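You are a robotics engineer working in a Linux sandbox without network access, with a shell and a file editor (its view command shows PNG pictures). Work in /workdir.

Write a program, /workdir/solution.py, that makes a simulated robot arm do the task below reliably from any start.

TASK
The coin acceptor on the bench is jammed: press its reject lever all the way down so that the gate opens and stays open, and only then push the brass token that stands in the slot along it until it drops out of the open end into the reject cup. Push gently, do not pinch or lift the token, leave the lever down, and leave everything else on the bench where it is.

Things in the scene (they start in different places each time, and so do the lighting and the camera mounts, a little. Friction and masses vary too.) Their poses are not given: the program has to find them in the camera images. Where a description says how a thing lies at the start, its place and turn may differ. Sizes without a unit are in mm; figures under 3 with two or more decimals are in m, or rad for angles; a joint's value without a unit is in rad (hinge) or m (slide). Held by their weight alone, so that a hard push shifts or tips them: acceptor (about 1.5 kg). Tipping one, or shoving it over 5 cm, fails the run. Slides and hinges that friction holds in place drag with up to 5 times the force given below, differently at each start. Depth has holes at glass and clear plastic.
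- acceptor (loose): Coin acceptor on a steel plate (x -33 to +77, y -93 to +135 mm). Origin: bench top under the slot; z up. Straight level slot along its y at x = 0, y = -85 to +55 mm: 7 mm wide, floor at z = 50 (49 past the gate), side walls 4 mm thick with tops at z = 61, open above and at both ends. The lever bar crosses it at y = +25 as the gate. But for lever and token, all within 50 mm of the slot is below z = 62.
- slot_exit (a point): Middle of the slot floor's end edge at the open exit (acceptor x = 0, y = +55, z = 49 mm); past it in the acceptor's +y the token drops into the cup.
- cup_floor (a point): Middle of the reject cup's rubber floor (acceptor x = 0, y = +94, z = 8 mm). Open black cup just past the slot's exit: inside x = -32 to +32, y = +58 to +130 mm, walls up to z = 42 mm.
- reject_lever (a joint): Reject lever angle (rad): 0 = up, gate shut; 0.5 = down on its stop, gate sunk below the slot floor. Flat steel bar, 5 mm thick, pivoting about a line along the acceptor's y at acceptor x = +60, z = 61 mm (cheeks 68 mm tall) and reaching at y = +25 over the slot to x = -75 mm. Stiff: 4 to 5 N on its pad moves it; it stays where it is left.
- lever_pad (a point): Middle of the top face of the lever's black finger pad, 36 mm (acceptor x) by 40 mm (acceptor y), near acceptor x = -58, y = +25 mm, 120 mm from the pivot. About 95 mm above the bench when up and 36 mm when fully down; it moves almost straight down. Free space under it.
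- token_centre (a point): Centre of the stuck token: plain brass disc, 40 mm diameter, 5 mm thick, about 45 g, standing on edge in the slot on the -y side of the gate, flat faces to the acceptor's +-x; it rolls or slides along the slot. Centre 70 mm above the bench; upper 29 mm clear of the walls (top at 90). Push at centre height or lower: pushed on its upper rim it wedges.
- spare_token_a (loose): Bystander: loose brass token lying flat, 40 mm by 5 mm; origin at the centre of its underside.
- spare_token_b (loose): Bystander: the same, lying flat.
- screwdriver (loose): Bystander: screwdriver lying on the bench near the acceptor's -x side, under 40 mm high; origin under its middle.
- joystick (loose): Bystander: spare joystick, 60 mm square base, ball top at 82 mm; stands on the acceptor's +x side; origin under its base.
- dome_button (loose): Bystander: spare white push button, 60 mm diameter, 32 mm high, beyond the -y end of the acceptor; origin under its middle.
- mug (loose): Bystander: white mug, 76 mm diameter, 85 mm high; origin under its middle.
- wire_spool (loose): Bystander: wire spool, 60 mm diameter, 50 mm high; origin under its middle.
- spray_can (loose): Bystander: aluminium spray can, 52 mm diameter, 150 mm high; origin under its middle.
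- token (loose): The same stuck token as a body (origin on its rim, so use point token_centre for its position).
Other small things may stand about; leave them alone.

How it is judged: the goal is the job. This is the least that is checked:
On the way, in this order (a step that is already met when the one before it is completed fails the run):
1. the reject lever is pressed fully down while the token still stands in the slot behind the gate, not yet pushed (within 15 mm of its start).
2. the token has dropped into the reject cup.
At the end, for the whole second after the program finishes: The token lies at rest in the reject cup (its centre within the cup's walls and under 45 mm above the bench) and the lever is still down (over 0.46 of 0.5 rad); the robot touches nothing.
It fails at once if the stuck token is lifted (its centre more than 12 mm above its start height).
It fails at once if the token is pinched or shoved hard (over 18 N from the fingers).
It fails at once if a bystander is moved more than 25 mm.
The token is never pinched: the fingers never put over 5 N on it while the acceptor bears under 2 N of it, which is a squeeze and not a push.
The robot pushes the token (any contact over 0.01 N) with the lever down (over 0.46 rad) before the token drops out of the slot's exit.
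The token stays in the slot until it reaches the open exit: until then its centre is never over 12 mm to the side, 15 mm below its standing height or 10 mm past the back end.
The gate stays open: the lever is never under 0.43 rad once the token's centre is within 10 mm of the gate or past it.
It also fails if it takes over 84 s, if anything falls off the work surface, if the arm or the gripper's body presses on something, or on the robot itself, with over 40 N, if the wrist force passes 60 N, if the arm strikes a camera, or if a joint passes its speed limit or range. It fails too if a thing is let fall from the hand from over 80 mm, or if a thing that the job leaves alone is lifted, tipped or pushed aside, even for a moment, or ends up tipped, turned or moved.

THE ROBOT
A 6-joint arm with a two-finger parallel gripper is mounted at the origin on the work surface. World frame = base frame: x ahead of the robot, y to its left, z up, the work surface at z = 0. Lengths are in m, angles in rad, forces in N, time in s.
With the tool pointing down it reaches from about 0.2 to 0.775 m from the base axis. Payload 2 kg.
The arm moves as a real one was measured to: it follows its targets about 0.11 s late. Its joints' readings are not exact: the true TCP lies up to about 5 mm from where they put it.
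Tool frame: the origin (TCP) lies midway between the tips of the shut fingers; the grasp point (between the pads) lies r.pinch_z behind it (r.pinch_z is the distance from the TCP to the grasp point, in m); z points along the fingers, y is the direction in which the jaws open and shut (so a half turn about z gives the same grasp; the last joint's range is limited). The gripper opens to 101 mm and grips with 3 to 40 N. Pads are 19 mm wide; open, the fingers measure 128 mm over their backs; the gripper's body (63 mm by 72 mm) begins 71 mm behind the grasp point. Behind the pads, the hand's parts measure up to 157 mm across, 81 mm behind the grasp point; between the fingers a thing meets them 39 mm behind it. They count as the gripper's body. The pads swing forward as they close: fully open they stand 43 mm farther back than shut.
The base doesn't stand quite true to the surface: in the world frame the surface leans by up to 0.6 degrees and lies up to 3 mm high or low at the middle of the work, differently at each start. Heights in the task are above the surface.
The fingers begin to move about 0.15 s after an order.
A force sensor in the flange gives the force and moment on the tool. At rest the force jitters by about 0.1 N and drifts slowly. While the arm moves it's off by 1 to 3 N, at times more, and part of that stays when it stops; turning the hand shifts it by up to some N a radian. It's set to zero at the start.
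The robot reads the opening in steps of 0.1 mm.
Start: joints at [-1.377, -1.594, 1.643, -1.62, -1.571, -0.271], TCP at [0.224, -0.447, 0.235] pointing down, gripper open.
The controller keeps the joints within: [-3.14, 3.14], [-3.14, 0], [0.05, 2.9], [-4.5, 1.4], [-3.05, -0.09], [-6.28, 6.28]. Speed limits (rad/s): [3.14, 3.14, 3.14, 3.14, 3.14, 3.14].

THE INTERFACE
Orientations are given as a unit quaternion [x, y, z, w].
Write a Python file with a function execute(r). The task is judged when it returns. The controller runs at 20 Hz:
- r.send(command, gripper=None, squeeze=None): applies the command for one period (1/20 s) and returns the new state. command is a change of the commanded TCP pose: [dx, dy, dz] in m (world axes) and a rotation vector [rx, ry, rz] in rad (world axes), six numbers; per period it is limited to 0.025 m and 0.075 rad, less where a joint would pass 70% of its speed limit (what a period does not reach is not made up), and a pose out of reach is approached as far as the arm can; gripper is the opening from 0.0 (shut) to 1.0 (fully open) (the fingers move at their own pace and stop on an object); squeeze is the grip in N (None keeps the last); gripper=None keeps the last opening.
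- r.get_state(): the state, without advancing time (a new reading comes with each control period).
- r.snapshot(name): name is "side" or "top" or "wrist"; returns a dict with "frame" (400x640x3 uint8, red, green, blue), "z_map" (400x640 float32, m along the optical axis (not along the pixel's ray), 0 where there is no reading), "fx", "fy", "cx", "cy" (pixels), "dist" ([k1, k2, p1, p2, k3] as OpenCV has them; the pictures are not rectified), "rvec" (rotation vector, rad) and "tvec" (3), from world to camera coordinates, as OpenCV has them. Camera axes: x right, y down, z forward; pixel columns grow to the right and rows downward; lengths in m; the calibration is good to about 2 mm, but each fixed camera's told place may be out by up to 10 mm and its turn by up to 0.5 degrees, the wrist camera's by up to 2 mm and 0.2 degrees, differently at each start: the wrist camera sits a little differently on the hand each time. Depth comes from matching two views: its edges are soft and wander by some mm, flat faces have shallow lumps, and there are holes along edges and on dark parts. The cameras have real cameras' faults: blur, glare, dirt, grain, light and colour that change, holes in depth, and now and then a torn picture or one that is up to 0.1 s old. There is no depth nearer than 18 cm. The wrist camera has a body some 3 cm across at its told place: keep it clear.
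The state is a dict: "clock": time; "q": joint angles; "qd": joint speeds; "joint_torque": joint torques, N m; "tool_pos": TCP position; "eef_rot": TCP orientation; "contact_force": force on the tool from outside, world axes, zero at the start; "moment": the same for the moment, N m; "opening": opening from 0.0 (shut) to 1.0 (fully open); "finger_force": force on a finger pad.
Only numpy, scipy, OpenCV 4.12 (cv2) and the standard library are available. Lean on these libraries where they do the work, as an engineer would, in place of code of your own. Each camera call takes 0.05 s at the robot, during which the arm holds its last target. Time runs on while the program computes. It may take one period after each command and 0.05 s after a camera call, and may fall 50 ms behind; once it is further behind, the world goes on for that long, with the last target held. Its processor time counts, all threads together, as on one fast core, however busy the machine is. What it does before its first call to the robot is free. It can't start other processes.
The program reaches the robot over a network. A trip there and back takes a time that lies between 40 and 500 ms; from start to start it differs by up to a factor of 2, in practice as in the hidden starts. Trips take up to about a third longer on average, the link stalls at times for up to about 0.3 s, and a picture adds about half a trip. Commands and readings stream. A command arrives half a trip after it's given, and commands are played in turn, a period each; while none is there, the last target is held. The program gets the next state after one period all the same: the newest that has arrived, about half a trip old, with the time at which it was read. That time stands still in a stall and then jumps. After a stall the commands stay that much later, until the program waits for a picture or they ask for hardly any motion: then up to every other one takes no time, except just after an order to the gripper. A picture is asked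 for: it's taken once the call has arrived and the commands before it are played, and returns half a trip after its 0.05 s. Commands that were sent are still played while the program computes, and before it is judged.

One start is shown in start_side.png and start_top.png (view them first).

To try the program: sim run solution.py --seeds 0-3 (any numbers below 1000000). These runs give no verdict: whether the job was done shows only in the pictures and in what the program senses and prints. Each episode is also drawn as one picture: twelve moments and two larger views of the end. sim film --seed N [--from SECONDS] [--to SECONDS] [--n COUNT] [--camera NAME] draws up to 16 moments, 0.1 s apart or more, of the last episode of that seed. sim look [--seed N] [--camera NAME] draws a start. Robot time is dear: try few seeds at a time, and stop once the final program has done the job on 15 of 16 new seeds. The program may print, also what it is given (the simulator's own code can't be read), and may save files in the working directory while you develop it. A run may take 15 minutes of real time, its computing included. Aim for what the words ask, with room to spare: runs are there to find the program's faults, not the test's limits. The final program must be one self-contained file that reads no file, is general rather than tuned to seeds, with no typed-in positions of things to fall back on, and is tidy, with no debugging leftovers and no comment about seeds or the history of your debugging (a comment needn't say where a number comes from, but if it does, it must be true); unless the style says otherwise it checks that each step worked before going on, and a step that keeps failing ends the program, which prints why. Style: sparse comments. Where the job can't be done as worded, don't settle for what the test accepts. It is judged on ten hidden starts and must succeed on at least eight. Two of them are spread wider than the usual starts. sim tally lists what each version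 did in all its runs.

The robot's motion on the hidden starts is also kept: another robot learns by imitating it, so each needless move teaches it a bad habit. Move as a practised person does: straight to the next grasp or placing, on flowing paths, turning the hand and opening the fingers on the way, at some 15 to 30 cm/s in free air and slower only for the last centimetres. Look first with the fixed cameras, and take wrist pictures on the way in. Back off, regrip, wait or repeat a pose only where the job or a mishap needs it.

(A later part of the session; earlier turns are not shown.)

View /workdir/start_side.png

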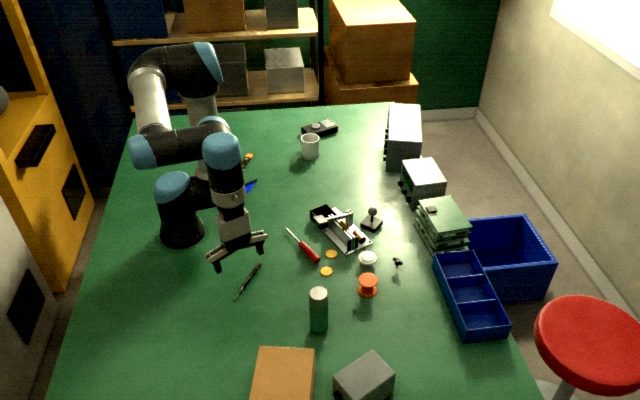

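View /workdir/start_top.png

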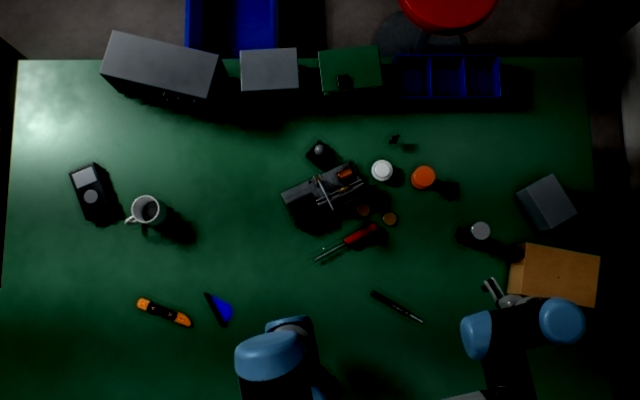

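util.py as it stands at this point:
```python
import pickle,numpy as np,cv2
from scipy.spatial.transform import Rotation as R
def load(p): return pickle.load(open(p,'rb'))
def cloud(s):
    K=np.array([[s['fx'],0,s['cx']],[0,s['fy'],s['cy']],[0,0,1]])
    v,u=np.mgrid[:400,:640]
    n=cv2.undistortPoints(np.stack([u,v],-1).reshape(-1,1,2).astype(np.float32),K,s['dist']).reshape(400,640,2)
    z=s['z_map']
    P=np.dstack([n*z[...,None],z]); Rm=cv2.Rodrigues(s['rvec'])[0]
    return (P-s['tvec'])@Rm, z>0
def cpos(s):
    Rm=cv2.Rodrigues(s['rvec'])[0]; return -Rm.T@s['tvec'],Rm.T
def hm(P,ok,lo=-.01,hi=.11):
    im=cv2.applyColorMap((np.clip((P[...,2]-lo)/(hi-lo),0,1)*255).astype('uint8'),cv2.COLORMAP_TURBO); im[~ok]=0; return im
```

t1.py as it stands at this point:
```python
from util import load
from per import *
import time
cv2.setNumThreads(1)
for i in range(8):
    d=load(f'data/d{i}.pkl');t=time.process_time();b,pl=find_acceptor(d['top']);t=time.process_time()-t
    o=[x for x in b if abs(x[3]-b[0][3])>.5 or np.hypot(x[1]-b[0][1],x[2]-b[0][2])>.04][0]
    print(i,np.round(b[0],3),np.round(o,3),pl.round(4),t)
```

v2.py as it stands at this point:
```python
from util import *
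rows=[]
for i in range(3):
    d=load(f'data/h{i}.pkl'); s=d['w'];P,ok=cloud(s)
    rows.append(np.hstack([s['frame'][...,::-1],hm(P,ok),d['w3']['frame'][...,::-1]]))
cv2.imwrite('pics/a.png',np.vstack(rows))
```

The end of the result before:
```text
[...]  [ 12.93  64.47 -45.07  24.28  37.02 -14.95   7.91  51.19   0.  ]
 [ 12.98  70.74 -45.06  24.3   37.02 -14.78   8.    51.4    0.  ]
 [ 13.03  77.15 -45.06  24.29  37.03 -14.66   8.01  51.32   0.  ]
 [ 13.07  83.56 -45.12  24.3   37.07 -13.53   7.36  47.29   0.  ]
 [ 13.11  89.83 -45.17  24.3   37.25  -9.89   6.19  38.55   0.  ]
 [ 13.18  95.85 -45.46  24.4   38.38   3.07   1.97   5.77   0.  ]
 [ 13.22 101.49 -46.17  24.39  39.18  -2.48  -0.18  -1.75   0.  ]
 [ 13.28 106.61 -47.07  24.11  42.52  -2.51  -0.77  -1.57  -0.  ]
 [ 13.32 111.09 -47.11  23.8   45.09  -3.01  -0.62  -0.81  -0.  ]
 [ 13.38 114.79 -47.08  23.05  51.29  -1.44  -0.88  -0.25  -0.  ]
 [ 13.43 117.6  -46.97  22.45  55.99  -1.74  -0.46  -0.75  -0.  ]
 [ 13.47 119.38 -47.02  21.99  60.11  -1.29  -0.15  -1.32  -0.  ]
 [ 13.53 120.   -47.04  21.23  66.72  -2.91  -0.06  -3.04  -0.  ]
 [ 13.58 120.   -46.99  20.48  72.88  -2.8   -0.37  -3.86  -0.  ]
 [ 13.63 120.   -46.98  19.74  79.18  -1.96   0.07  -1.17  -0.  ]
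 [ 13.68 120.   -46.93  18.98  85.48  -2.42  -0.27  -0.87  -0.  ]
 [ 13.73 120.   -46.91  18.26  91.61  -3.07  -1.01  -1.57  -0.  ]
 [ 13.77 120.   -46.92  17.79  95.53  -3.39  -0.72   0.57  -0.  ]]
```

```bash
cd /workdir; cat > solution.py <<'E'
"""Clear the jammed coin acceptor: press the reject lever, then push the token into the cup.

Both are done with the shut fingers. Unless named otherwise, coordinates are the acceptor's, in m.
"""
from collections import namedtuple

import cv2
import numpy as np
from scipy.optimize import least_squares
from scipy.spatial.transform import Rotation

DT = 0.05
TRIES = 3

PIVOT_X, PIVOT_Z, GATE_Y = 0.060, 0.061, 0.025
BAR_RISE = 0.235  # slope of the bar at lever angle 0, rad
PAD_RISE = 0.006  # pad top above the bar top
PAD_EDGE_DOWN_Z = 0.0405  # the pad's inner edge, its highest, on the stop
LEVER_DOWN = 0.5
EXIT_Y = 0.055
TOKEN_R, TOKEN_Z = 0.020, 0.070

TIP_HALF_X, TIP_HALF_Y = 0.0095, 0.0135  # the shut fingertips
PRESS_RADIUS = 0.109  # inner half of the pad, where pressing can't tip the acceptor
PUSH_Z = 0.0655  # between the wall tops and the token's centre
STIFFNESS = 14e3  # of the arm against the lever, N/m
CREEP = 0.0016  # slow enough that late force readings overshoot by little
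FREE_SPEED, NEAR_SPEED, ACCEL, TURN_SPEED = 0.28, 0.16, 0.6, 1.1
TOOL_DOWN = Rotation.from_euler("x", np.pi)

View = namedtuple("View", "frame lever token_y cup_token")


class Failure(Exception):
    pass


class Frame:
    """The acceptor's pose on the bench plane z = plane @ (x, y, 1)."""

    def __init__(self, x, y, yaw, plane):
        self.pose = (x, y, yaw)
        self.origin = np.array([x, y, np.dot(plane, [x, y, 1])])
        self.rot = Rotation.from_rotvec([plane[1], -plane[0], 0]) * Rotation.from_euler("z", yaw)

    def world(self, *p):
        return self.rot.apply(p) + self.origin

    def local(self, p):
        return self.rot.inv().apply(p - self.origin)


# Perception

def cloud(shot):
    """World points and their colours."""
    K = np.array([[shot["fx"], 0, shot["cx"]], [0, shot["fy"], shot["cy"]], [0, 0, 1]])
    v, u = np.nonzero(shot["z_map"] > 0)
    if len(u) < 5000:
        return np.empty((0, 3)), np.empty((0, 3))
    rays = cv2.undistortPoints(np.float32(np.c_[u, v])[:, None], K, np.asarray(shot["dist"]))[:, 0]
    z = shot["z_map"][v, u][:, None]
    rot = Rotation.from_rotvec(shot["rvec"]).as_matrix()
    return (np.c_[rays * z, z] - shot["tvec"]) @ rot, shot["frame"][v, u]


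def bench_plane(pts):
    pts = pts[np.abs(pts[:, 2]) < 0.035][::7]
    if len(pts) < 300:
        return None
    A = np.c_[pts[:, :2], np.ones(len(pts))]
    plane = np.array([0, 0, np.median(pts[:, 2])])
    for band in (0.015, 0.008, 0.004, 0.003, 0.002):
        near = np.abs(pts[:, 2] - A @ plane) < band
        plane = np.linalg.lstsq(A[near], pts[near, 2], rcond=None)[0]
    return plane


def model_height(x, y):
    """The acceptor's height map as a distant depth camera sees it."""
    h = np.zeros(x.shape, np.float32)
    for x0, x1, y0, y1, z in (
        (-0.033, 0.077, -0.093, 0.135, 0.004),  # plate
        (-0.035, 0.035, 0.055, 0.133, 0.025),  # cup walls
        (-0.028, 0.028, 0.062, 0.126, 0.012),  # cup floor
        (0.025, 0.055, -0.075, -0.025, 0.020),  # coil
        (-0.009, 0.009, -0.085, 0.055, 0.061),  # slot
        (-0.040, 0.060, 0.021, 0.029, 0.060),  # bar
        (0.050, 0.070, 0.015, 0.035, 0.060),  # cheeks
        (-0.073, -0.037, 0.005, 0.045, 0.093),  # pad
    ):
        h[(x >= x0) & (x <= x1) & (y >= y0) & (y <= y1)] = z
    return h


def match_acceptor(shot):
    """Best (score, frame) of the height map template over the bench within reach."""
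    cell, half, mid_y = 0.005, 28, 0.02
    pts, _ = cloud(shot)
    pts = pts[(np.hypot(pts[:, 0], pts[:, 1]) < 0.9) & (pts[:, 0] > 0) & (pts[:, 2] > -0.035)]
    plane = bench_plane(pts)
    if plane is None:
        return 0.0, None
    height = np.clip(pts[:, 2] - pts[:, :2] @ plane[:2] - plane[2], 0, 0.13)
    edges = np.arange(0, 0.9, cell), np.arange(-0.9, 0.9, cell)

    def blur(a):
        return cv2.GaussianBlur(np.float32(a), (0, 0), 0.8)

    total, count = (np.histogram2d(*pts[:, :2].T, edges, weights=w)[0] for w in (height, None))
    height_map = blur(total) / (blur(count) + 1e-3)
    gx, gy = np.mgrid[-half:half + 1, -half:half + 1] * cell
    matches = []
    for yaw in np.radians(np.arange(-180, 180, 5)):
        c, s = np.cos(yaw), np.sin(yaw)
        template = blur(model_height(c * gx + s * gy, c * gy - s * gx + mid_y))
        _, score, _, (j, i) = cv2.minMaxLoc(cv2.matchTemplate(height_map, template, cv2.TM_CCOEFF_NORMED))
        x, y = edges[0][i + half] + cell / 2, edges[1][j + half] + cell / 2
        matches.append((score, x + s * mid_y, y - c * mid_y, yaw))
    score, *pose = max(matches)
    return score, Frame(*pose, np.zeros(3))


def find_acceptor(r):
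    best = (0.0, None)
    for name in ("top", "top", "side"):
        best = max(best, match_acceptor(r.snapshot(name)), key=lambda m: m[0])
        if best[0] > 0.72:
            break
    if best[0] < 0.6:
        raise Failure("the fixed cameras don't show the acceptor")
    return best[1]


def inside(p, lo, hi):
    return np.all((p > lo) & (p < hi), axis=1)


def box_distance(p, lo, hi):
    q = np.maximum(np.subtract(lo, p), np.subtract(p, hi))
    return np.linalg.norm(np.maximum(q, 0), axis=1) + np.minimum(q.max(axis=1), 0)


def model_distance(p, lever):
    """Distance of points from the slot, the cup's walls and the lever."""
    slot = box_distance(p, (-0.0075, -0.085, 0), (0.0075, EXIT_Y, 0.061))
    wall = np.abs(np.maximum(np.abs(p[:, 0]) - 0.0335, np.abs(p[:, 1] - 0.094) - 0.0375))
    cup = np.hypot(np.maximum(wall - 0.0015, 0), np.maximum(p[:, 2] - 0.042, 0))
    q = Rotation.from_euler("y", lever - BAR_RISE).apply(p - (PIVOT_X, GATE_Y, PIVOT_Z))
    bar = box_distance(q, (-0.135, -0.0025, -0.01), (0, 0.0025, 0))
    pad = box_distance(q, (-0.138, -0.02, -0.01), (-0.102, 0.02, PAD_RISE))
    return np.min([slot, cup, bar, pad], axis=0)


def lever_angle(p):
    pad = inside(p, (-0.068, 0.010, 0.025), (-0.043, 0.040, 0.105))
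    bar = inside(p, (-0.034, 0.023, 0.025), (-0.012, 0.027, 0.095))
    if np.sum(pad | bar) < 10:
        return None
    dx, dz = PIVOT_X - p[pad | bar, 0], p[pad | bar, 2] - PIVOT_Z
    return BAR_RISE - np.median(np.arctan2(dz, dx) - pad[pad | bar] * PAD_RISE / np.hypot(dx, dz))


def token_in_slot(p):
    """y of the circle that best outlines what stands above the slot, or None."""
    p = p[inside(p, (-0.006, -0.105, 0.069), (0.006, 0.075, 0.096))]
    ys = np.arange(-0.085, EXIT_Y, 0.0005)
    out = np.hypot(p[:, 1] - ys[:, None], p[:, 2] - TOKEN_Z) - TOKEN_R
    rim = np.exp(-((out + 0.0005) / 0.0015) ** 2).sum(axis=1)
    best = np.argmax(rim - np.sum((out > 0.002) & (out < 0.008), axis=1))
    return ys[best] if np.sum((out[best] < 0.002) & (p[:, 2] > 0.082)) > 25 else None


def token_in_cup(p, colour):
    """Middle of the brass inside the cup, or None."""
    red, _, blue = np.float32(colour).T
    brass = inside(p, (-0.031, 0.059, 0.010), (0.031, 0.129, 0.056)) & (red > 1.25 * blue + 8)
    return np.median(p[brass], axis=0) if brass.sum() > 40 else None


def read_view(shot, guess):
    """Fit the acceptor to a wrist picture; None if it doesn't fit."""
    pts, colour = cloud(shot)
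    near = np.linalg.norm(pts[:, :2] - guess.origin[:2], axis=1) < 0.25
    pts, colour = pts[near], colour[near]
    plane = bench_plane(pts)
    if plane is None:
        return None
    frame = Frame(*guess.pose, plane)
    raised = pts[inside(frame.local(pts), (-0.10, -0.11, 0.034), (0.08, 0.16, 0.105))][::3]
    if len(raised) < 400:
        return None
    for scale in (0.006, 0.003, 0.0015):
        lever = lever_angle(frame.local(raised)) or 0.0
        fit = least_squares(lambda pose: model_distance(Frame(*pose, plane).local(raised), lever), frame.pose,
                            loss="cauchy", f_scale=scale, x_scale=[1, 1, 10], ftol=1e-4, max_nfev=20)
        frame = Frame(*fit.x, plane)
    p = frame.local(pts)
    lever = lever_angle(p)
    if lever is None or np.mean(np.abs(fit.fun) < 0.002) < 0.45:
        return None
    return View(frame, lever, token_in_slot(p), token_in_cup(p, colour))


# Motion

def plan(start, legs, turn=0.0, end_speed=0.0):
    """Positions and path fractions, one a period, along legs of (point, speed, corner radius)."""
    points, limits = [start], [0.0]

    def extend(curve, speed):
        points.extend(curve)
        limits.extend([speed] * len(curve))

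    u = np.linspace(0, 1, 41)[1:, None]
    for (corner, speed, radius), after in zip(legs, legs[1:] + [None]):
        here = points[-1]
        if after is None or radius == 0:
            extend(here + u * (corner - here), speed)
            continue
        back, ahead = here - corner, after[0] - corner
        a = corner + back * min(0.95, radius / (np.linalg.norm(back) + 1e-9))
        b = corner + ahead * min(0.5, radius / (np.linalg.norm(ahead) + 1e-9))
        extend(here + u * (a - here), speed)
        extend((1 - u) ** 2 * a + 2 * u * (1 - u) * corner + u ** 2 * b, max(speed, after[1]))

    points = np.array(points)
    steps = np.diff(points, axis=0)
    ds = np.linalg.norm(steps, axis=1) + 1e-9
    bend = np.r_[0, np.linalg.norm(np.diff(steps / ds[:, None], axis=0), axis=1) / ds[1:], 0]
    v = np.minimum(limits, np.sqrt(ACCEL / (bend + 1e-9)))
    v = np.minimum(v, TURN_SPEED * ds.sum() / (turn + 1e-9))
    v[-1] = end_speed
    for i in range(len(ds)):
        v[i + 1] = min(v[i + 1], np.sqrt(v[i] ** 2 + 2 * ACCEL * ds[i]))
    for i in reversed(range(len(ds))):
        v[i] = min(v[i], np.sqrt(v[i + 1] ** 2 + 2 * ACCEL * ds[i]))
    t = np.r_[0, np.cumsum(2 * ds / (v[:-1] + v[1:]))]
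    ticks = np.linspace(0, t[-1], int(np.ceil(t[-1] / DT)) + 1)[1:]
    table = np.c_[points, np.r_[0, np.cumsum(ds)] / ds.sum()]
    return np.column_stack([np.interp(ticks, t, column) for column in table.T])


class Arm:
    """Keeps the commanded pose and the readings received."""

    def __init__(self, r):
        self.r = r
        self.readings = [r.get_state()]
        self.pos = np.array(self.readings[0]["tool_pos"])
        self.rot = Rotation.from_quat(self.readings[0]["eef_rot"])

    def step(self, pos, rot=None):
        """Command one period; True if a new reading came."""
        rot = self.rot if rot is None else rot
        state = self.r.send(np.r_[pos - self.pos, (rot * self.rot.inv()).as_rotvec()], gripper=0.0, squeeze=20)
        self.pos, self.rot = pos, rot
        fresh = state["clock"] > self.readings[-1]["clock"]
        if fresh:
            self.readings.append(state)
        return fresh

    def follow(self, frame, legs, end_speed=0.0, blocked=None):
        """Follow legs given in frame, turning square to it; False if blocked(newest reading) cut it short."""
        first = self.rot
        turn = (frame.rot * TOOL_DOWN * first.inv()).as_rotvec()
        legs = [(frame.world(*point), speed, radius) for point, speed, radius in legs]
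        for row in plan(self.pos, legs, np.linalg.norm(turn), end_speed):
            self.step(row[:3], Rotation.from_rotvec(turn * row[3]) * first)
            if blocked and blocked(self.readings[-1]):
                return False
        return True

    def settle(self):
        for _ in range(4):
            self.step(self.pos)


# The job

def look(arm, frame, need_token):
    for attempt in range(TRIES + 1):
        if attempt > 1:  # glare and holes in depth move with the viewpoint
            arm.follow(frame, [(frame.local(arm.pos) + (-0.01, -0.01, 0.015), NEAR_SPEED, 0)])
        arm.settle()
        view = read_view(arm.r.snapshot("wrist"), frame)
        if view and (view.token_y is not None or (not need_token and view.cup_token is not None)):
            return view
    raise Failure("the wrist camera doesn't show the " + ("token" if view else "acceptor"))


def approach(arm, frame):
    hover = np.array([-0.062, 0.02, 0.155])
    back = (frame.local(arm.pos) - hover)[:2]
    high = np.r_[hover[:2] + 0.08 * back / np.linalg.norm(back), 0.205]
    arm.follow(frame, [(high, FREE_SPEED, 0.15), (hover, FREE_SPEED, 0)])


def on_arc(z):
    """Fingertip place at height z on the pad's arc, so that the fingers don't rub on it."""
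    return np.array([PIVOT_X - np.sqrt(PRESS_RADIUS ** 2 - (z - PIVOT_Z) ** 2), GATE_Y, z])


def last_free_height(z, force, touch):
    """Height of the last reading before the step in force near the expected touch, or None."""
    near = np.abs(z - touch) < 0.014
    z, force = z[near], force[near]
    splits = range(2, len(z) - 1)
    if not splits:
        return None
    k = min(splits, key=lambda k: k * force[:k].var() + (len(z) - k) * force[k:].var())
    return z[k - 1] if force[k:].mean() - force[:k].mean() > 2.0 else None


def press_lever(arm, view):
    """Press until the stop is felt. Returns how much higher the fingers felt it than it was seen, or None."""
    frame = view.frame
    slope = BAR_RISE - view.lever
    touch = PIVOT_Z + PAD_RISE + PRESS_RADIUS * np.sin(slope) + TIP_HALF_X * abs(np.tan(slope))
    z_now = PAD_EDGE_DOWN_Z + 0.005
    legs = [(on_arc(touch) + (0, 0, 0.025), NEAR_SPEED, 0.02), (on_arc(touch) + (0, 0, 0.005), NEAR_SPEED, 0)]
    legs += [(on_arc(z), 0.03 if z > touch - 0.005 else 0.06, 0) for z in np.linspace(touch, z_now, 13)]
    first = len(arm.readings)
    arm.follow(frame, legs, end_speed=0.015)

    for _ in range(int(10 / DT)):
        z = frame.local(np.array([s["tool_pos"] for s in arm.readings[first:]]))[:, 2]
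        force = np.array([s["contact_force"][2] for s in arm.readings[first:]])
        force -= np.median(force[:5])
        free = last_free_height(z, force, touch)
        stop = PAD_EDGE_DOWN_Z + (0.003 if free is None else np.clip(free - touch, -0.004, 0.004))
        moving = force[(z < touch - 0.005) & (z > stop + 0.003)][-8:]
        drag = np.median(moving) if len(moving) else max(0.0, force[-1])
        if z[-1] < stop + 0.003 and force[-1] > 1.1 * drag + 4:
            return z[-1] + force[-1] / (2 * STIFFNESS) - PAD_EDGE_DOWN_Z
        if force[-1] > 42 or z[-1] < stop - 0.006:
            return None
        gap = z_now - (stop + 0.0005 - drag / STIFFNESS)
        if arm.step(frame.world(*on_arc(z_now))) and len(moving):
            z_now -= np.clip(0.3 * gap, CREEP * DT, 0.015 * DT)
    return None


def rise(arm, frame):
    here = frame.local(arm.pos)
    arm.follow(frame, [((*here[:2], 0.10), NEAR_SPEED, 0.02), ((-0.04, GATE_Y, 0.145), NEAR_SPEED, 0)])


def push_token(arm, view, z_error):
    """Swing round behind the token, push it off the exit and rise to where the cup can be seen."""
    frame = view.frame
    z = PUSH_Z + z_error
    touch = view.token_y - TOKEN_R - TIP_HALF_Y
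    behind = touch - 0.013
    end = EXIT_Y + 0.014 - TOKEN_R - TIP_HALF_Y
    here = frame.local(arm.pos)
    legs = [((*here[:2], z + 0.008), NEAR_SPEED, 0.022)] if here[2] < z else []
    legs += [((-0.034, behind, z + 0.008), NEAR_SPEED, 0.022),
             ((0, behind, z), 0.06, 0.010),
             ((0, touch + 0.004, z), 0.035, 0),
             ((0, end, z), 0.06, 0.005),
             ((-0.025, end, 0.14), NEAR_SPEED, 0)]
    rest = []

    def blocked(state):
        x, y, height = frame.local(state["tool_pos"])
        if x < -0.005:
            rest[:] = [state["contact_force"]]
        return bool(rest) and np.linalg.norm(state["contact_force"] - rest[0]) > 9

    if not arm.follow(frame, legs, blocked=blocked):
        print("the push met resistance")
        here = frame.local(arm.pos)
        arm.follow(frame, [(here + (0, -0.005, 0.005), NEAR_SPEED, 0)])
        rise(arm, frame)


def clear_jam(r):
    arm = Arm(r)
    frame = find_acceptor(r)
    approach(arm, frame)
    view = look(arm, frame, need_token=True)

    for _ in range(TRIES):
        z_error = press_lever(arm, view)
        if z_error is not None:
            break
        rise(arm, view.frame)
        view = look(arm, view.frame, need_token=True)
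    else:
        raise Failure("the lever's stop was not felt")

    for _ in range(TRIES):
        push_token(arm, view, z_error)
        view = look(arm, view.frame, need_token=False)
        if view.lever < LEVER_DOWN - 0.06:
            raise Failure("the lever has not stayed down")
        if view.token_y is None:
            break
    else:
        raise Failure("the token stays in the slot")

    for _ in range(6):
        before, view = view, look(arm, view.frame, need_token=False)
        if view.cup_token is not None and np.linalg.norm(view.cup_token - before.cup_token) < 0.002:
            print(f"done: the token rests in the cup, lever seen at {view.lever:.2f} rad")
            return
    raise Failure("the token does not come to rest in the cup")


def execute(r):
    try:
        clear_jam(r)
    except Failure as why:
        print("stopped:", why)
E
cat > tail.py <<'E'

import pickle as _pk, os as _os
_ex=execute; _rv=read_view; _pl=press_lever; _lf=last_free_height; _ma=match_acceptor
_D={'shots':[],'log':[],'views':[]}
def match_acceptor(s):
    o=_ma(s); print('match',round(o[0],2),np.round(o[1].pose,3)); return o
def read_view(s,g):
    v=_rv(s,g); _D['views'].append((g.pose,None if v is None else (v.frame.origin,v.frame.rot.as_quat())))
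    print('view',None if v is None else (np.round(v.frame.pose,4),round(v.lever,3),v.token_y and round(v.token_y,4),None if v.cup_token is None else v.cup_token.round(4))); return v
def last_free_height(z,f,t):
    o=_lf(z,f,t); _D['free']=(o,t); return o
def press_lever(a,v):
    o=_pl(a,v); f,t=_D['free']; print('press zerr',o and round(o*1e3,2),'free-touch',f and round((f-t)*1e3,2),'t',a.readings[-1]['clock']); return o
class _P:
    def __init__(s,r): s.r=r; s.p=np.array(r.get_state()['tool_pos'])
    def get_state(s): return s.r.get_state()
    def snapshot(s,n): o=s.r.snapshot(n); _D['shots'].append((n,o)); return o
    def send(s,c,**k):
        st=s.r.send(c,**k); s.p=s.p+c[:3]; _D['log'].append(np.r_[st['clock'],s.p,st['tool_pos'],st['contact_force']]); return st
def execute(r):
    try: _ex(_P(r))
    finally:
        i=0
        while _os.path.exists(f'data/r{i}.pkl'): i+=1
        _pk.dump(_D,open(f'data/r{i}.pkl','wb')); print('saved',i)
E
cat > t4.py <<'E'
from util import load
from solution import *
import time
cv2.setNumThreads(1)
for i in range(8):
    d=load(f'data/d{i}.pkl')
    t=time.process_time();a=match_acceptor(d['top']);t=time.process_time()-t;b=match_acceptor(d['side'])
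    print(i,round(a[0],2),np.round(a[1].pose,3),round(b[0],2),np.round(b[1].pose,3),round(t,2))
for i in range(4):
  d=load(f'data/h{i}.pkl')
  for k in ['w','w2','w3']:
    if k in d:
      t=time.process_time();v=read_view(d[k],Frame(*d['coarse'][1:],np.zeros(3)));print(i,k,np.round(v.frame.pose,4),v[1:],round(time.process_time()-t,2))
E
OMP_NUM_THREADS=1 python3 t4.py
```

```text
0 0.83 [ 0.554 -0.041 -0.436] 0.63 [ 0.583 -0.454 -1.745] 0.11
1 0.89 [0.511 0.189 0.436] 0.64 [0.516 0.174 0.436] 0.1
2 0.82 [ 0.564 -0.006 -0.436] 0.61 [ 0.477 -0.381  1.396] 0.1
3 0.85 [ 0.514 -0.082  0.087] 0.64 [ 0.519 -0.072  0.087] 0.1
4 0.83 [ 0.536  0.044 -0.349] 0.67 [ 0.531  0.049 -0.349] 0.1
5 0.84 [ 0.534  0.018 -0.175] 0.69 [ 0.501 -0.369  1.222] 0.1
6 0.85 [ 0.531  0.048 -0.087] 0.66 [ 0.541  0.063 -0.087] 0.1
7 0.82 [ 0.562  0.123 -0.262] 0.66 [ 0.554  0.138 -0.175] 0.1
0 w [ 0.5457 -0.0416 -0.4077] (np.float64(0.01458092491656654), np.float64(-0.007999999999999938), None) 0.07
0 w2 [ 0.5457 -0.0416 -0.4092] (np.float64(0.014920350847135389), np.float64(-0.007999999999999938), None) 0.06
0 w3 [ 0.5461 -0.0418 -0.4049] (np.float64(0.013988583191336057), np.float64(-0.008499999999999938), None) 0.06
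1 w [0.511  0.1745 0.4297] (np.float64(0.05142619967645601), np.float64(-0.030999999999999958), None) 0.06
1 w2 [0.511  0.1746 0.4296] (np.float64(0.05156364743289199), np.float64(-0.030999999999999958), None) 0.06
1 w3 [0.511  0.1743 0.4278] (np.float64(0.0501444508525383), np.float64(-0.030499999999999958), None) 0.07
2 w [ 0.5489 -0.0069 -0.3439] (np.float64(0.023434020959729962), np.float64(-0.016999999999999946), None) 0.06
2 w2 [ 0.5489 -0.0067 -0.3415] (np.float64(0.022428859926384354), np.float64(-0.016999999999999946), None) 0.06
2 w3 [ 0.5491 -0.007  -0.3416] (np.float64(0.022533507051770596), np.float64(-0.016499999999999945), None) 0.06
3 w [ 0.5113 -0.0693  0.0992] (np.float64(0.033412397828760015), np.float64(-0.030499999999999958), None) 0.06
3 w3 [ 0.5151 -0.0698  0.1001] (np.float64(0.49231678201881957), np.float64(-0.029999999999999957), None) 0.07
```

```bash
cd /workdir; python3 - <<'E'
s=open('solution.py').read()
a=s.index('def find_acceptor');b=s.index('def inside')
s=s[:a]+'''def find_acceptor(r):
    for _ in range(TRIES + 1):
        score, frame = match_acceptor(r.snapshot("top"))
        if score > 0.69:
            return frame
    raise Failure("the top camera doesn't show the acceptor")


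'''+s[b:]
open('solution.py','w').write(s)
E
cat solution.py tail.py > dev.py; sim run dev.py --seeds 0-1
cat > lg.py <<'E'
import sys
from util import *
np.set_printoptions(suppress=True,precision=2,linewidth=150,threshold=100000)
d=load(f'data/r{sys.argv[1]}.pkl');o,q=d['views'][0][1];Ri=R.from_quat(q).inv();L=np.array(d['log'])
L[:,1:4]=Ri.apply(L[:,1:4]-o)*1e3;L[:,4:7]=Ri.apply(L[:,4:7]-o)*1e3;L[:,7:]=Ri.apply(L[:,7:])
print(L[int(sys.argv[2]):int(sys.argv[3]):int(sys.argv[4])])
E
python3 lg.py 0 60 400 2
```

```text
seed 0: ran (14.48 s, 0.07 s of it while the program computed)
  peaks (forces smoothed over 0.04 s; joint_speed as a share of its limit): {'wrist_N': 22.92, 'joint_speed': 0.21}
  printed:
    match 0.83 [ 0.554 -0.041 -0.436]
    view (array([ 0.5466, -0.0415, -0.4042]), np.float64(0.015), np.float64(-0.009), None)
    press zerr -0.43 free-touch 0.0 t 7.675
    view (array([ 0.5458, -0.0425, -0.4054]), np.float64(0.492), None, array([0.0009, 0.105 , 0.0405]))
    view (array([ 0.5459, -0.0424, -0.4061]), np.float64(0.492), None, array([0.0007, 0.1056, 0.0398]))
    done: the token rests in the cup, lever seen at 0.49 rad
    saved 1
seed 1: ran (14.58 s, 0.08 s of it while the program computed)
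  peaks (forces smoothed over 0.04 s; joint_speed as a share of its limit): {'wrist_N': 20.66, 'joint_speed': 0.25}
  printed:
    match 0.89 [0.511 0.189 0.436]
    view (array([0.5111, 0.1746, 0.4291]), np.float64(0.051), np.float64(-0.031), None)
    press zerr -0.05 free-touch -0.24 t 7.525
    view (array([0.5116, 0.1737, 0.4341]), np.float64(0.49), None, array([0.0006, 0.1034, 0.0399]))
    view (array([0.5117, 0.1736, 0.4338]), np.float64(0.489), None, array([0.0005, 0.1033, 0.0399]))
    done: the token rests in the cup, lever seen at 0.49 rad
    saved 0
seed 0 drawn, picture: /workdir/pics/film_14_0.png
seed 1 drawn, picture: /workdir/pics/film_14_1.png
2 run
[[  3.49 -58.61  34.13 157.04 -78.44  13.8  174.4    5.08   6.28  -2.19]
 [  3.59 -58.61  34.13 157.04 -68.82  23.79 165.87   5.48   7.27  -1.91]
 [  4.22 -57.76  33.54 154.24 -58.61  34.14 157.03   4.57   7.66   0.25]
 [  4.32 -55.22  31.78 145.88 -58.6   34.14 157.05   4.74   7.73   0.25]
 [  4.43 -51.07  28.91 132.22 -58.6   34.13 157.05   4.78   7.76   0.18]
 [  4.53 -47.1   26.16 117.04 -58.52  34.08 156.9    5.17   7.79   0.16]
 [  4.62 -45.43  25.   103.22 -57.71  33.57 154.63   5.01   6.92   1.15]
 [  4.72 -45.43  25.    95.06 -55.79  32.27 148.51   5.1    7.38   0.93]
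 [  4.83 -45.43  25.    91.66 -51.86  29.57 135.68   5.33   7.99   0.55]
 [  4.93 -45.43  25.    88.77 -47.79  26.7  119.7    4.68   7.29   0.07]
 [  5.03 -46.05  25.    86.12 -45.95  25.32 105.94   4.79   7.08   0.79]
 [  5.12 -46.92  25.    82.16 -45.7   25.09  98.06   5.47   7.47   0.29]
 [  5.23 -47.76  25.    77.33 -45.51  25.03  92.63   6.11   8.63   0.25]
 [  5.33 -48.41  25.    72.17 -45.5   25.01  89.56   4.86   7.88   0.32]
 [  5.43 -48.83  25.    67.14 -45.77  24.94  87.14   1.26   7.76   9.65]
 [  5.53 -48.98  25.    62.15 -46.57  24.97  83.62   1.89   8.56  10.16]
 [  5.63 -48.92  25.    56.92 -47.41  24.97  78.98   1.27   8.8    9.76]
 [  5.73 -48.62  25.    52.03 -48.13  25.    73.91   1.46   9.36   9.73]
 [  5.83 -48.08  25.    46.98 -48.57  25.    69.29   0.98   8.42   8.77]
 [  5.93 -47.89  25.    45.5  -48.85  25.    63.8    0.63   9.25   9.67]
 [  6.03 -47.67  25.    44.   -48.83  25.01  58.71   0.38   7.79  10.64]
 [  6.12 -47.42  25.    42.5  -48.6   25.02  54.51   0.86   8.99   9.26]
 [  6.23 -47.2   25.    41.27 -48.03  24.99  48.89   2.02   9.54   9.24]
 [  6.33 -47.09  25.    40.67 -47.69  25.    46.34   1.81   9.41   8.65]
 [  6.42 -47.03  25.    40.37 -47.49  24.97  44.97   2.42   9.17   9.37]
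 [  6.53 -47.    25.    40.21 -47.23  24.97  43.36   2.73   8.34   9.  ]
 [  6.62 -46.97  25.    40.05 -46.99  24.96  42.2    3.35   8.38   9.32]
 [  6.73 -46.94  25.    39.89 -46.85  24.97  41.34   2.49   8.29   9.45]
 [  6.82 -46.91  25.    39.73 -46.78  24.95  41.     3.03   8.56   9.04]
 [  6.93 -46.87  25.    39.57 -46.74  24.96  40.74   3.01   8.74   9.1 ]
 [  7.03 -46.84  25.    39.41 -46.7   24.96  40.58   3.47   8.27   9.22]
 [  7.13 -46.81  25.    39.25 -46.66  24.96  40.41   2.92   8.39   9.64]
 [  7.23 -46.78  25.    39.09 -46.64  24.97  40.25   2.82   8.     9.21]
 [  7.33 -46.74  25.    38.93 -46.62  24.97  40.1    2.62   8.13   9.45]
 [  7.43 -46.71  25.    38.77 -46.56  24.94  39.99   1.34   8.5   12.39]
 [  7.53 -46.68  25.    38.61 -46.52  24.94  39.96  -0.17   8.95  13.99]
 [  7.63 -46.68  25.    41.56 -46.5   24.93  39.84  -1.09   9.18  16.39]
 [  7.73 -46.68  25.    50.4  -46.45  24.92  39.77  -2.27   9.29  18.82]
 [  7.83 -46.44  23.07  62.58 -46.32  24.89  39.72  -1.79   9.06  19.48]
 [  7.93 -45.68  16.93  70.06 -46.27  24.88  39.75  -0.89   8.58  17.83]
 [  8.02 -44.3    5.77  73.36 -46.56  24.97  40.83   5.46   7.17   0.09]
 [  8.13 -42.37  -9.79  73.45 -46.86  24.94  48.42   6.03   7.5   -0.74]
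 [  8.23 -40.43 -25.53  73.45 -46.42  23.35  59.39   5.03   9.    -0.83]
 [  8.32 -38.48 -41.27  73.45 -45.79  19.31  66.78   4.55   7.59  -0.  ]
 [  8.43 -36.52 -57.01  73.45 -44.5    9.32  72.13   4.59   8.04   0.14]
 [  8.53 -32.28 -69.6   72.82 -42.68  -5.91  73.31   4.07   8.42  -0.31]
 [  8.63 -24.98 -75.97  71.29 -40.8  -21.45  73.47   5.01   8.25   0.24]
 [  8.72 -16.77 -77.5   69.4  -39.04 -35.84  73.47   5.34   7.58  -1.03]
 [  8.83 -10.98 -77.5   68.03 -36.8  -52.8   73.44   4.81   6.73   0.11]
 [  8.93  -5.24 -76.9   66.69 -33.07 -66.03  72.99   4.12   7.48  -1.72]
 [  9.03  -0.85 -73.29  65.65 -27.25 -73.49  71.83   3.98   5.72  -0.71]
 [  9.12  -0.   -68.32  65.45 -19.49 -76.8   70.05   4.27   7.2    0.74]
 [  9.22  -0.   -64.85  65.45 -13.07 -77.42  68.51   5.94   7.38   0.28]
 [  9.32  -0.   -61.39  65.45  -7.27 -77.05  67.15   4.69   7.67   0.45]
 [  9.43   0.   -56.67  65.45  -2.49 -74.43  66.07   4.94   6.77  -0.59]
 [  9.53   0.   -50.72  65.45  -0.39 -69.58  65.47   4.76   7.83  -0.09]
 [  9.62   0.   -44.78  65.45  -0.08 -66.08  65.43   5.06   6.79   0.92]
 [  9.73   0.   -38.83  65.45  -0.01 -62.23  65.44   5.31   7.02   0.68]
 [  9.82   0.   -32.88  65.45   0.02 -58.27  65.45   5.36   6.58   0.36]
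 [  9.93   0.   -26.93  65.45   0.02 -52.24  65.47   5.22   6.78  -0.32]
 [ 10.03   0.   -20.99  65.45   0.02 -46.32  65.46   5.51   6.33   0.19]
 [ 10.13   0.   -15.04  65.45   0.01 -40.39  65.47   5.7    6.12   0.69]
 [ 10.23   0.    -9.09  65.45   0.03 -34.44  65.48   4.97   6.51   0.58]
 [ 10.32   0.    -3.15  65.45   0.02 -29.46  65.46   5.43   6.09   0.32]
 [ 10.43   0.     2.8   65.45   0.02 -22.54  65.46   5.43   7.1    1.05]
 [ 10.53   0.     8.75  65.45   0.02 -17.09  65.46   4.86   6.78  -0.23]
 [ 10.63   0.    14.7   65.45   0.01 -10.64  65.46   5.23   6.65  -0.77]
 [ 10.73   0.    20.64  65.45   0.02  -4.68  65.46   5.2    6.5   -0.2 ]
 [ 10.83   0.    26.59  65.45   0.01   1.28  65.45   5.46   8.1    0.09]
 [ 10.93  -0.09  32.58  65.72   0.02   7.23  65.45   5.18   6.87  -0.04]
 [ 11.03  -1.3   35.45  69.34   0.02  13.16  65.47   5.09   7.1    0.37]
 [ 11.12  -4.36  35.5   78.44   0.02  18.61  65.47   5.46   6.58  -0.93]
 [ 11.23  -9.1   35.5   92.57   0.01  25.06  65.46   4.61   6.85   0.07]
 [ 11.32 -14.14  35.5  107.61  -0.16  30.46  65.67   5.71   8.03  -0.28]
 [ 11.43 -19.14  35.5  122.53  -1.25  34.54  68.65   4.49   6.92  -1.62]
 [ 11.53 -22.88  35.5  133.68  -3.63  35.32  75.48   5.37   6.12  -1.65]
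 [ 11.62 -24.63  35.5  138.9   -7.64  35.49  87.82   4.78   6.46  -1.04]
 [ 11.73 -25.    35.5  140.   -12.8   35.48 103.75   5.66   6.46  -0.97]
 [ 11.83 -25.    35.5  140.   -17.66  35.47 118.53   5.01   6.39   1.68]
 [ 12.45 -25.    35.5  140.   -25.    35.49 140.     5.27   6.94   0.12]
 [ 12.57 -25.    35.5  140.   -25.01  35.51 139.99   5.3    7.03   0.03]]
```

View /workdir/pics/film_14_0.png

```bash
cd /workdir; sim film --seed 1 --from 8.5 --to 12.5 --n 16 --camera wrist
```

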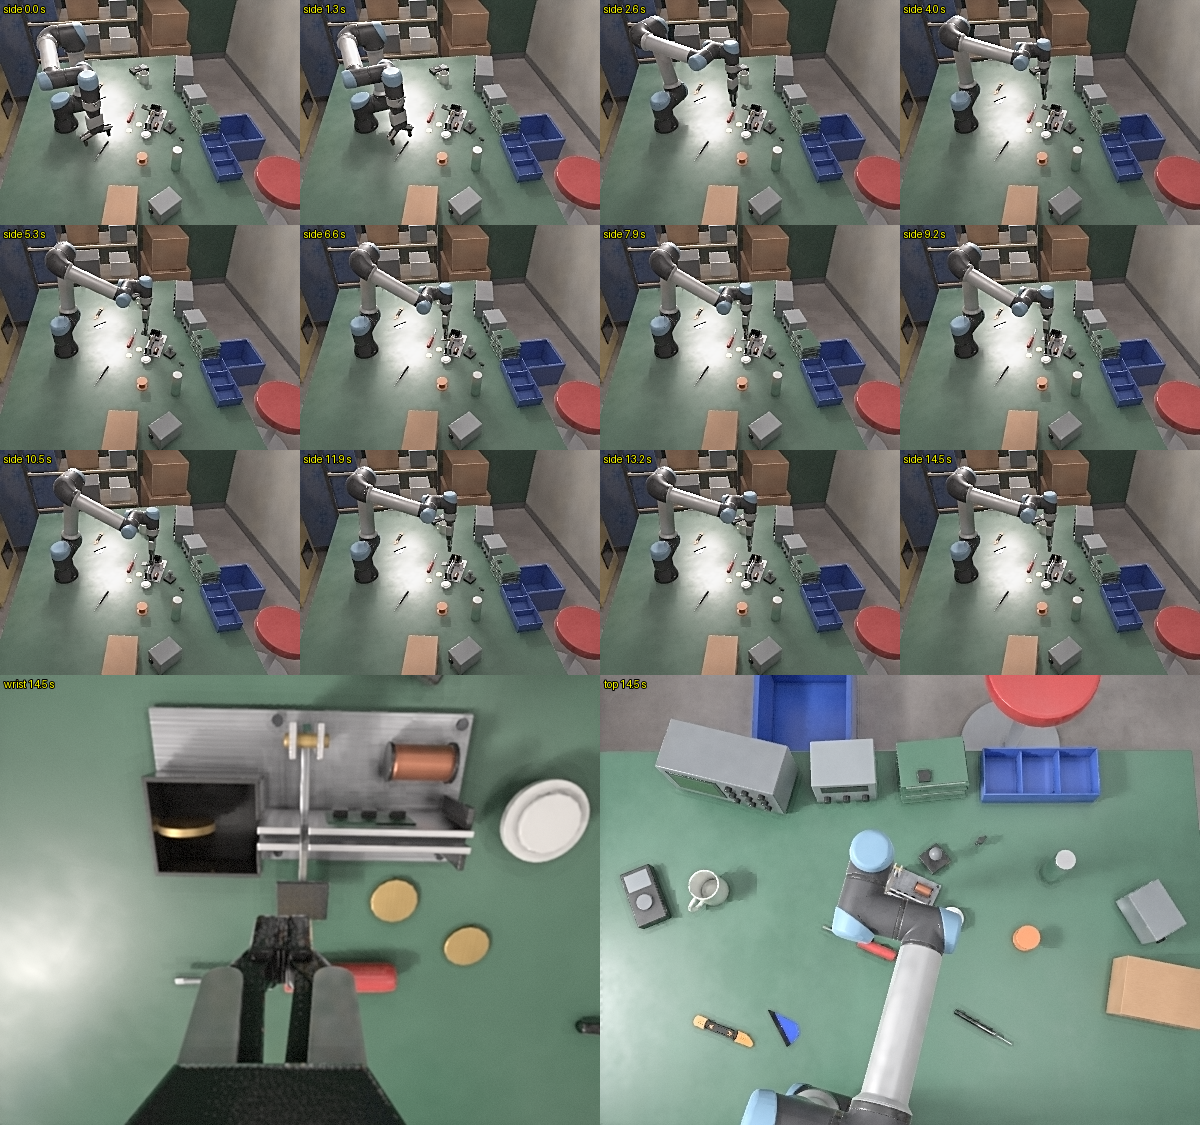

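```text
picture: /workdir/pics/part_0_1.png
```

View /workdir/pics/part_0_1.png

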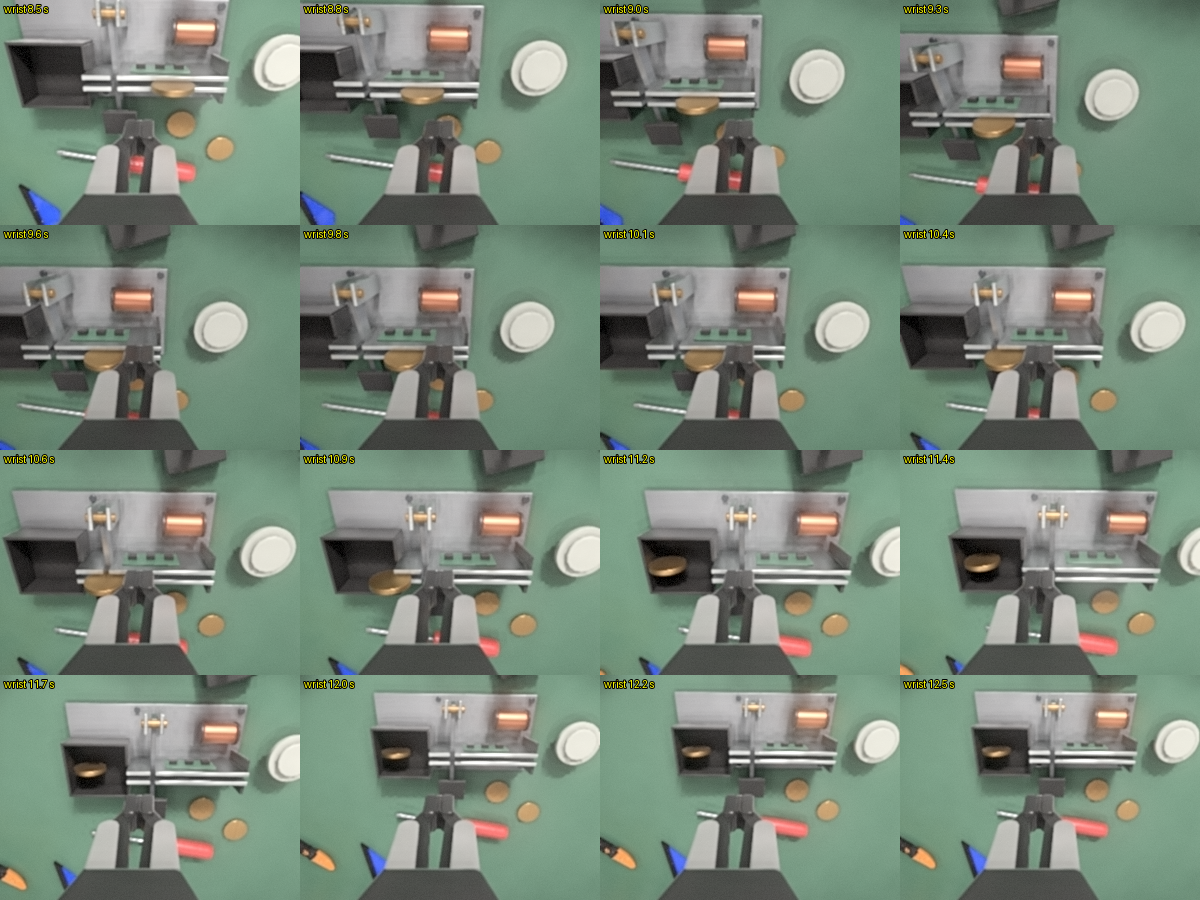

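```bash
cd /workdir; python3 - <<'E'
s=open('solution.py').read()
s=s.replace("""    z_now = PAD_EDGE_DOWN_Z + 0.005
""","""    z_now = PAD_EDGE_DOWN_Z + 0.005
    touch = max(touch, z_now + 0.002)
""")
s=s.replace("drag = np.median(moving) if len(moving) else max(0.0, force[-1])","drag = np.median(moving) if len(moving) else MAX_DRAG")
s=s.replace("force[-1] > 1.1 * drag + 4","force[-1] > 1.05 * drag + 4.5")
s=s.replace("""        if arm.step(frame.world(*on_arc(z_now))) and len(moving):
""","""        informed = len(moving) or z[-1] < z_now + 0.003
        if arm.step(frame.world(*on_arc(z_now))) and informed:
""")
s=s.replace("CREEP = 0.0016","MAX_DRAG = 29.0  # of the lever at the fingers, N\nCREEP = 0.0016")
s=s.replace("""        x, y, height = frame.local(state["tool_pos"])
        if x < -0.005:""","""        if frame.local(state["tool_pos"])[0] < -0.02:""")
open('solution.py','w').write(s)
E
cat solution.py tail.py > dev.py; sim run dev.py --seeds 2-7 | grep -v drawn
cat > pf.py <<'E'
import sys,glob
from util import *
np.set_printoptions(suppress=True,precision=1,linewidth=170)
for i in range(int(sys.argv[1]),len(glob.glob('data/r*.pkl'))):
    d=load(f'data/r{i}.pkl');o,q=d['views'][0][1];Ri=R.from_quat(q).inv();L=np.array(d['log'])
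    P=Ri.apply(L[:,4:7]-o)*1e3;F=Ri.apply(L[:,7:]);k0=np.argmax(P[:,2]<120);F-=np.median(F[k0-3:k0+3],0)
    kb=np.argmin(P[:,2]);idx=np.arange(len(P));pre=(idx<kb)
    g=lambda a,b:np.median(F[pre&(P[:,2]>a)&(P[:,2]<b)],0)
    push=(abs(P[:,0])<3)&(P[:,2]<72)
    print(i,'hi',g(70,82),'lo',g(43,50),'peak',F[np.argmax(F[:,2])],'creep s',round(np.sum(pre&(P[:,2]<P[kb,2]+3))*.05,1),'push',F[push].mean(0),np.abs(F[push]-F[push].mean(0)).max(0),'maxgap',np.diff(L[k0:,0])[:-10].max().round(2))
E
python3 pf.py 0
```

```text
seed 2: ran (15.44 s, 0.12 s of it while the program computed)
  peaks (forces smoothed over 0.04 s; joint_speed as a share of its limit): {'wrist_N': 22.73, 'joint_speed': 0.21}
  printed:
    match 0.82 [ 0.564 -0.006 -0.436]
    view (array([ 0.5491, -0.007 , -0.3419]), np.float64(0.023), np.float64(-0.0165), None)
    press zerr -0.96 free-touch -0.2 t 8.2917
    view (array([ 0.5495, -0.0079, -0.3381]), np.float64(0.492), None, array([0.0006, 0.1068, 0.0427]))
    view (array([ 0.5494, -0.0079, -0.3381]), np.float64(0.492), None, array([0.0006, 0.1063, 0.0424]))
    done: the token rests in the cup, lever seen at 0.49 rad
    saved 3
seed 3: ran (14.86 s, 0.12 s of it while the program computed)
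  peaks (forces smoothed over 0.04 s; joint_speed as a share of its limit): {'wrist_N': 24.37, 'joint_speed': 0.21}
  printed:
    match 0.85 [ 0.514 -0.082  0.087]
    view (array([ 0.5115, -0.0694,  0.1037]), np.float64(0.034), np.float64(-0.03), None)
    press zerr -0.94 free-touch -1.21 t 7.3083
    view (array([ 0.5121, -0.0704,  0.107 ]), np.float64(0.49), None, array([0.001 , 0.1028, 0.0382]))
    view (array([ 0.5123, -0.0704,  0.106 ]), np.float64(0.49), None, array([0.0007, 0.1035, 0.0376]))
    done: the token rests in the cup, lever seen at 0.49 rad
    saved 2
seed 4: ran (15.71 s, 0.07 s of it while the program computed)
  peaks (forces smoothed over 0.04 s; joint_speed as a share of its limit): {'wrist_N': 25.13, 'joint_speed': 0.23}
  printed:
    match 0.83 [ 0.536  0.044 -0.349]
    view (array([ 0.5377,  0.0403, -0.3492]), np.float64(0.054), np.float64(-0.0325), None)
    press zerr 0.82 free-touch 0.82 t 8.1083
    view (array([ 0.5375,  0.0391, -0.3474]), np.float64(0.495), None, array([0.0009, 0.1086, 0.0345]))
    view (array([ 0.5376,  0.0392, -0.3461]), np.float64(0.495), None, array([0.0008, 0.1078, 0.0338]))
    done: the token rests in the cup, lever seen at 0.50 rad
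    saved 5
seed 5: ran (15.48 s, 0.08 s of it while the program computed)
  peaks (forces smoothed over 0.04 s; joint_speed as a share of its limit): {'wrist_N': 24.65, 'joint_speed': 0.22}
  printed:
    match 0.84 [ 0.534  0.018 -0.175]
    view (array([ 0.532 ,  0.0156, -0.1698]), np.float64(0.016), np.float64(-0.0325), None)
    press zerr 0.79 free-touch 0.93 t 7.9333
    view (array([ 0.5325,  0.0145, -0.1634]), np.float64(0.494), None, array([0.0014, 0.1076, 0.038 ]))
    view (array([ 0.5325,  0.0144, -0.1628]), np.float64(0.495), None, array([0.0015, 0.1073, 0.038 ]))
    done: the token rests in the cup, lever seen at 0.49 rad
    saved 4
seed 6: ran (14.96 s, 0.07 s of it while the program computed)
  peaks (forces smoothed over 0.04 s; joint_speed as a share of its limit): {'wrist_N': 20.18, 'joint_speed': 0.23}
  printed:
    match 0.85 [ 0.531  0.048 -0.087]
    view (array([ 0.5281,  0.0489, -0.0832]), np.float64(0.029), np.float64(-0.0215), None)
    press zerr -1.12 free-touch -0.94 t 7.7417
    view (array([ 0.5286,  0.0476, -0.0827]), np.float64(0.491), None, array([-0.0003,  0.1107,  0.0458]))
    view (array([ 0.5287,  0.0475, -0.0837]), np.float64(0.491), None, array([0.    , 0.1104, 0.0459]))
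    done: the token rests in the cup, lever seen at 0.49 rad
    saved 7
seed 7: ran (15.38 s, 0.07 s of it while the program computed)
  peaks (forces smoothed over 0.04 s; joint_speed as a share of its limit): {'wrist_N': 21.48, 'joint_speed': 0.23}
  printed:
    match 0.82 [ 0.562  0.123 -0.262]
    view (array([ 0.5596,  0.1252, -0.2189]), np.float64(0.009), np.float64(-0.01), None)
    press zerr -0.18 free-touch 0.11 t 8.3333
    view (array([ 0.5596,  0.1243, -0.2156]), np.float64(0.491), None, array([0.    , 0.1083, 0.0427]))
    view (array([ 0.5598,  0.1243, -0.2151]), np.float64(0.49), None, array([0.    , 0.1072, 0.0432]))
    done: the token rests in the cup, lever seen at 0.49 rad
    saved 6
6 run
0 hi [-3.6  1.6  9. ] lo [-2.7  1.9  8.2] peak [-6.9  1.7 19.7] creep s 1.2 push [ 0.3 -0.3 -0.6] [1.5 1.4 1.7] maxgap 0.07
1 hi [-3.7 -0.4  9.6] lo [-3.4 -1.   8.9] peak [-8.6 -0.7 21.7] creep s 1.7 push [-0.3 -0.6  0.2] [1.3 1.2 1.9] maxgap 0.09
2 hi [-3.3  1.1  8.6] lo [-3.8  0.8  9.6] peak [-8.9  1.7 23.5] creep s 1.4 push [-0.3 -1.  -0.1] [1.9 1.5 1.8] maxgap 0.09
3 hi [-3.9  1.3  9.8] lo [-3.7  0.6  9.3] peak [-7.7 -0.5 22.2] creep s 2.0 push [0.2 0.3 0.6] [1.2 1.4 1.1] maxgap 0.08
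4 hi [-3.7 -0.5 10.5] lo [-1.1 -0.9  9.8] peak [-7.6 -0.7 23.9] creep s 1.6 push [ 0.1 -1.1  0.4] [1.  1.3 1.5] maxgap 0.08
5 hi [-4.2 -0.6  8.9] lo [-1.3 -0.8  9.4] peak [-7.7 -1.5 23.3] creep s 1.6 push [-0.2 -0.1 -0.1] [1.3 1.3 1.2] maxgap 0.08
6 hi [-3.6  0.4  9.5] lo [-2.5 -0.2  9.7] peak [-6.  -1.5 21.7] creep s 1.8 push [-0.3  0.2  0.2] [1.  1.2 1.1] maxgap 0.27
7 hi [-3.9  0.1  8.5] lo [-4.  -0.6  7.6] peak [-7.  -0.4 19.9] creep s 1.5 push [-0.3 -0.8 -0.3] [1.9 1.2 1.1] maxgap 0.08
```

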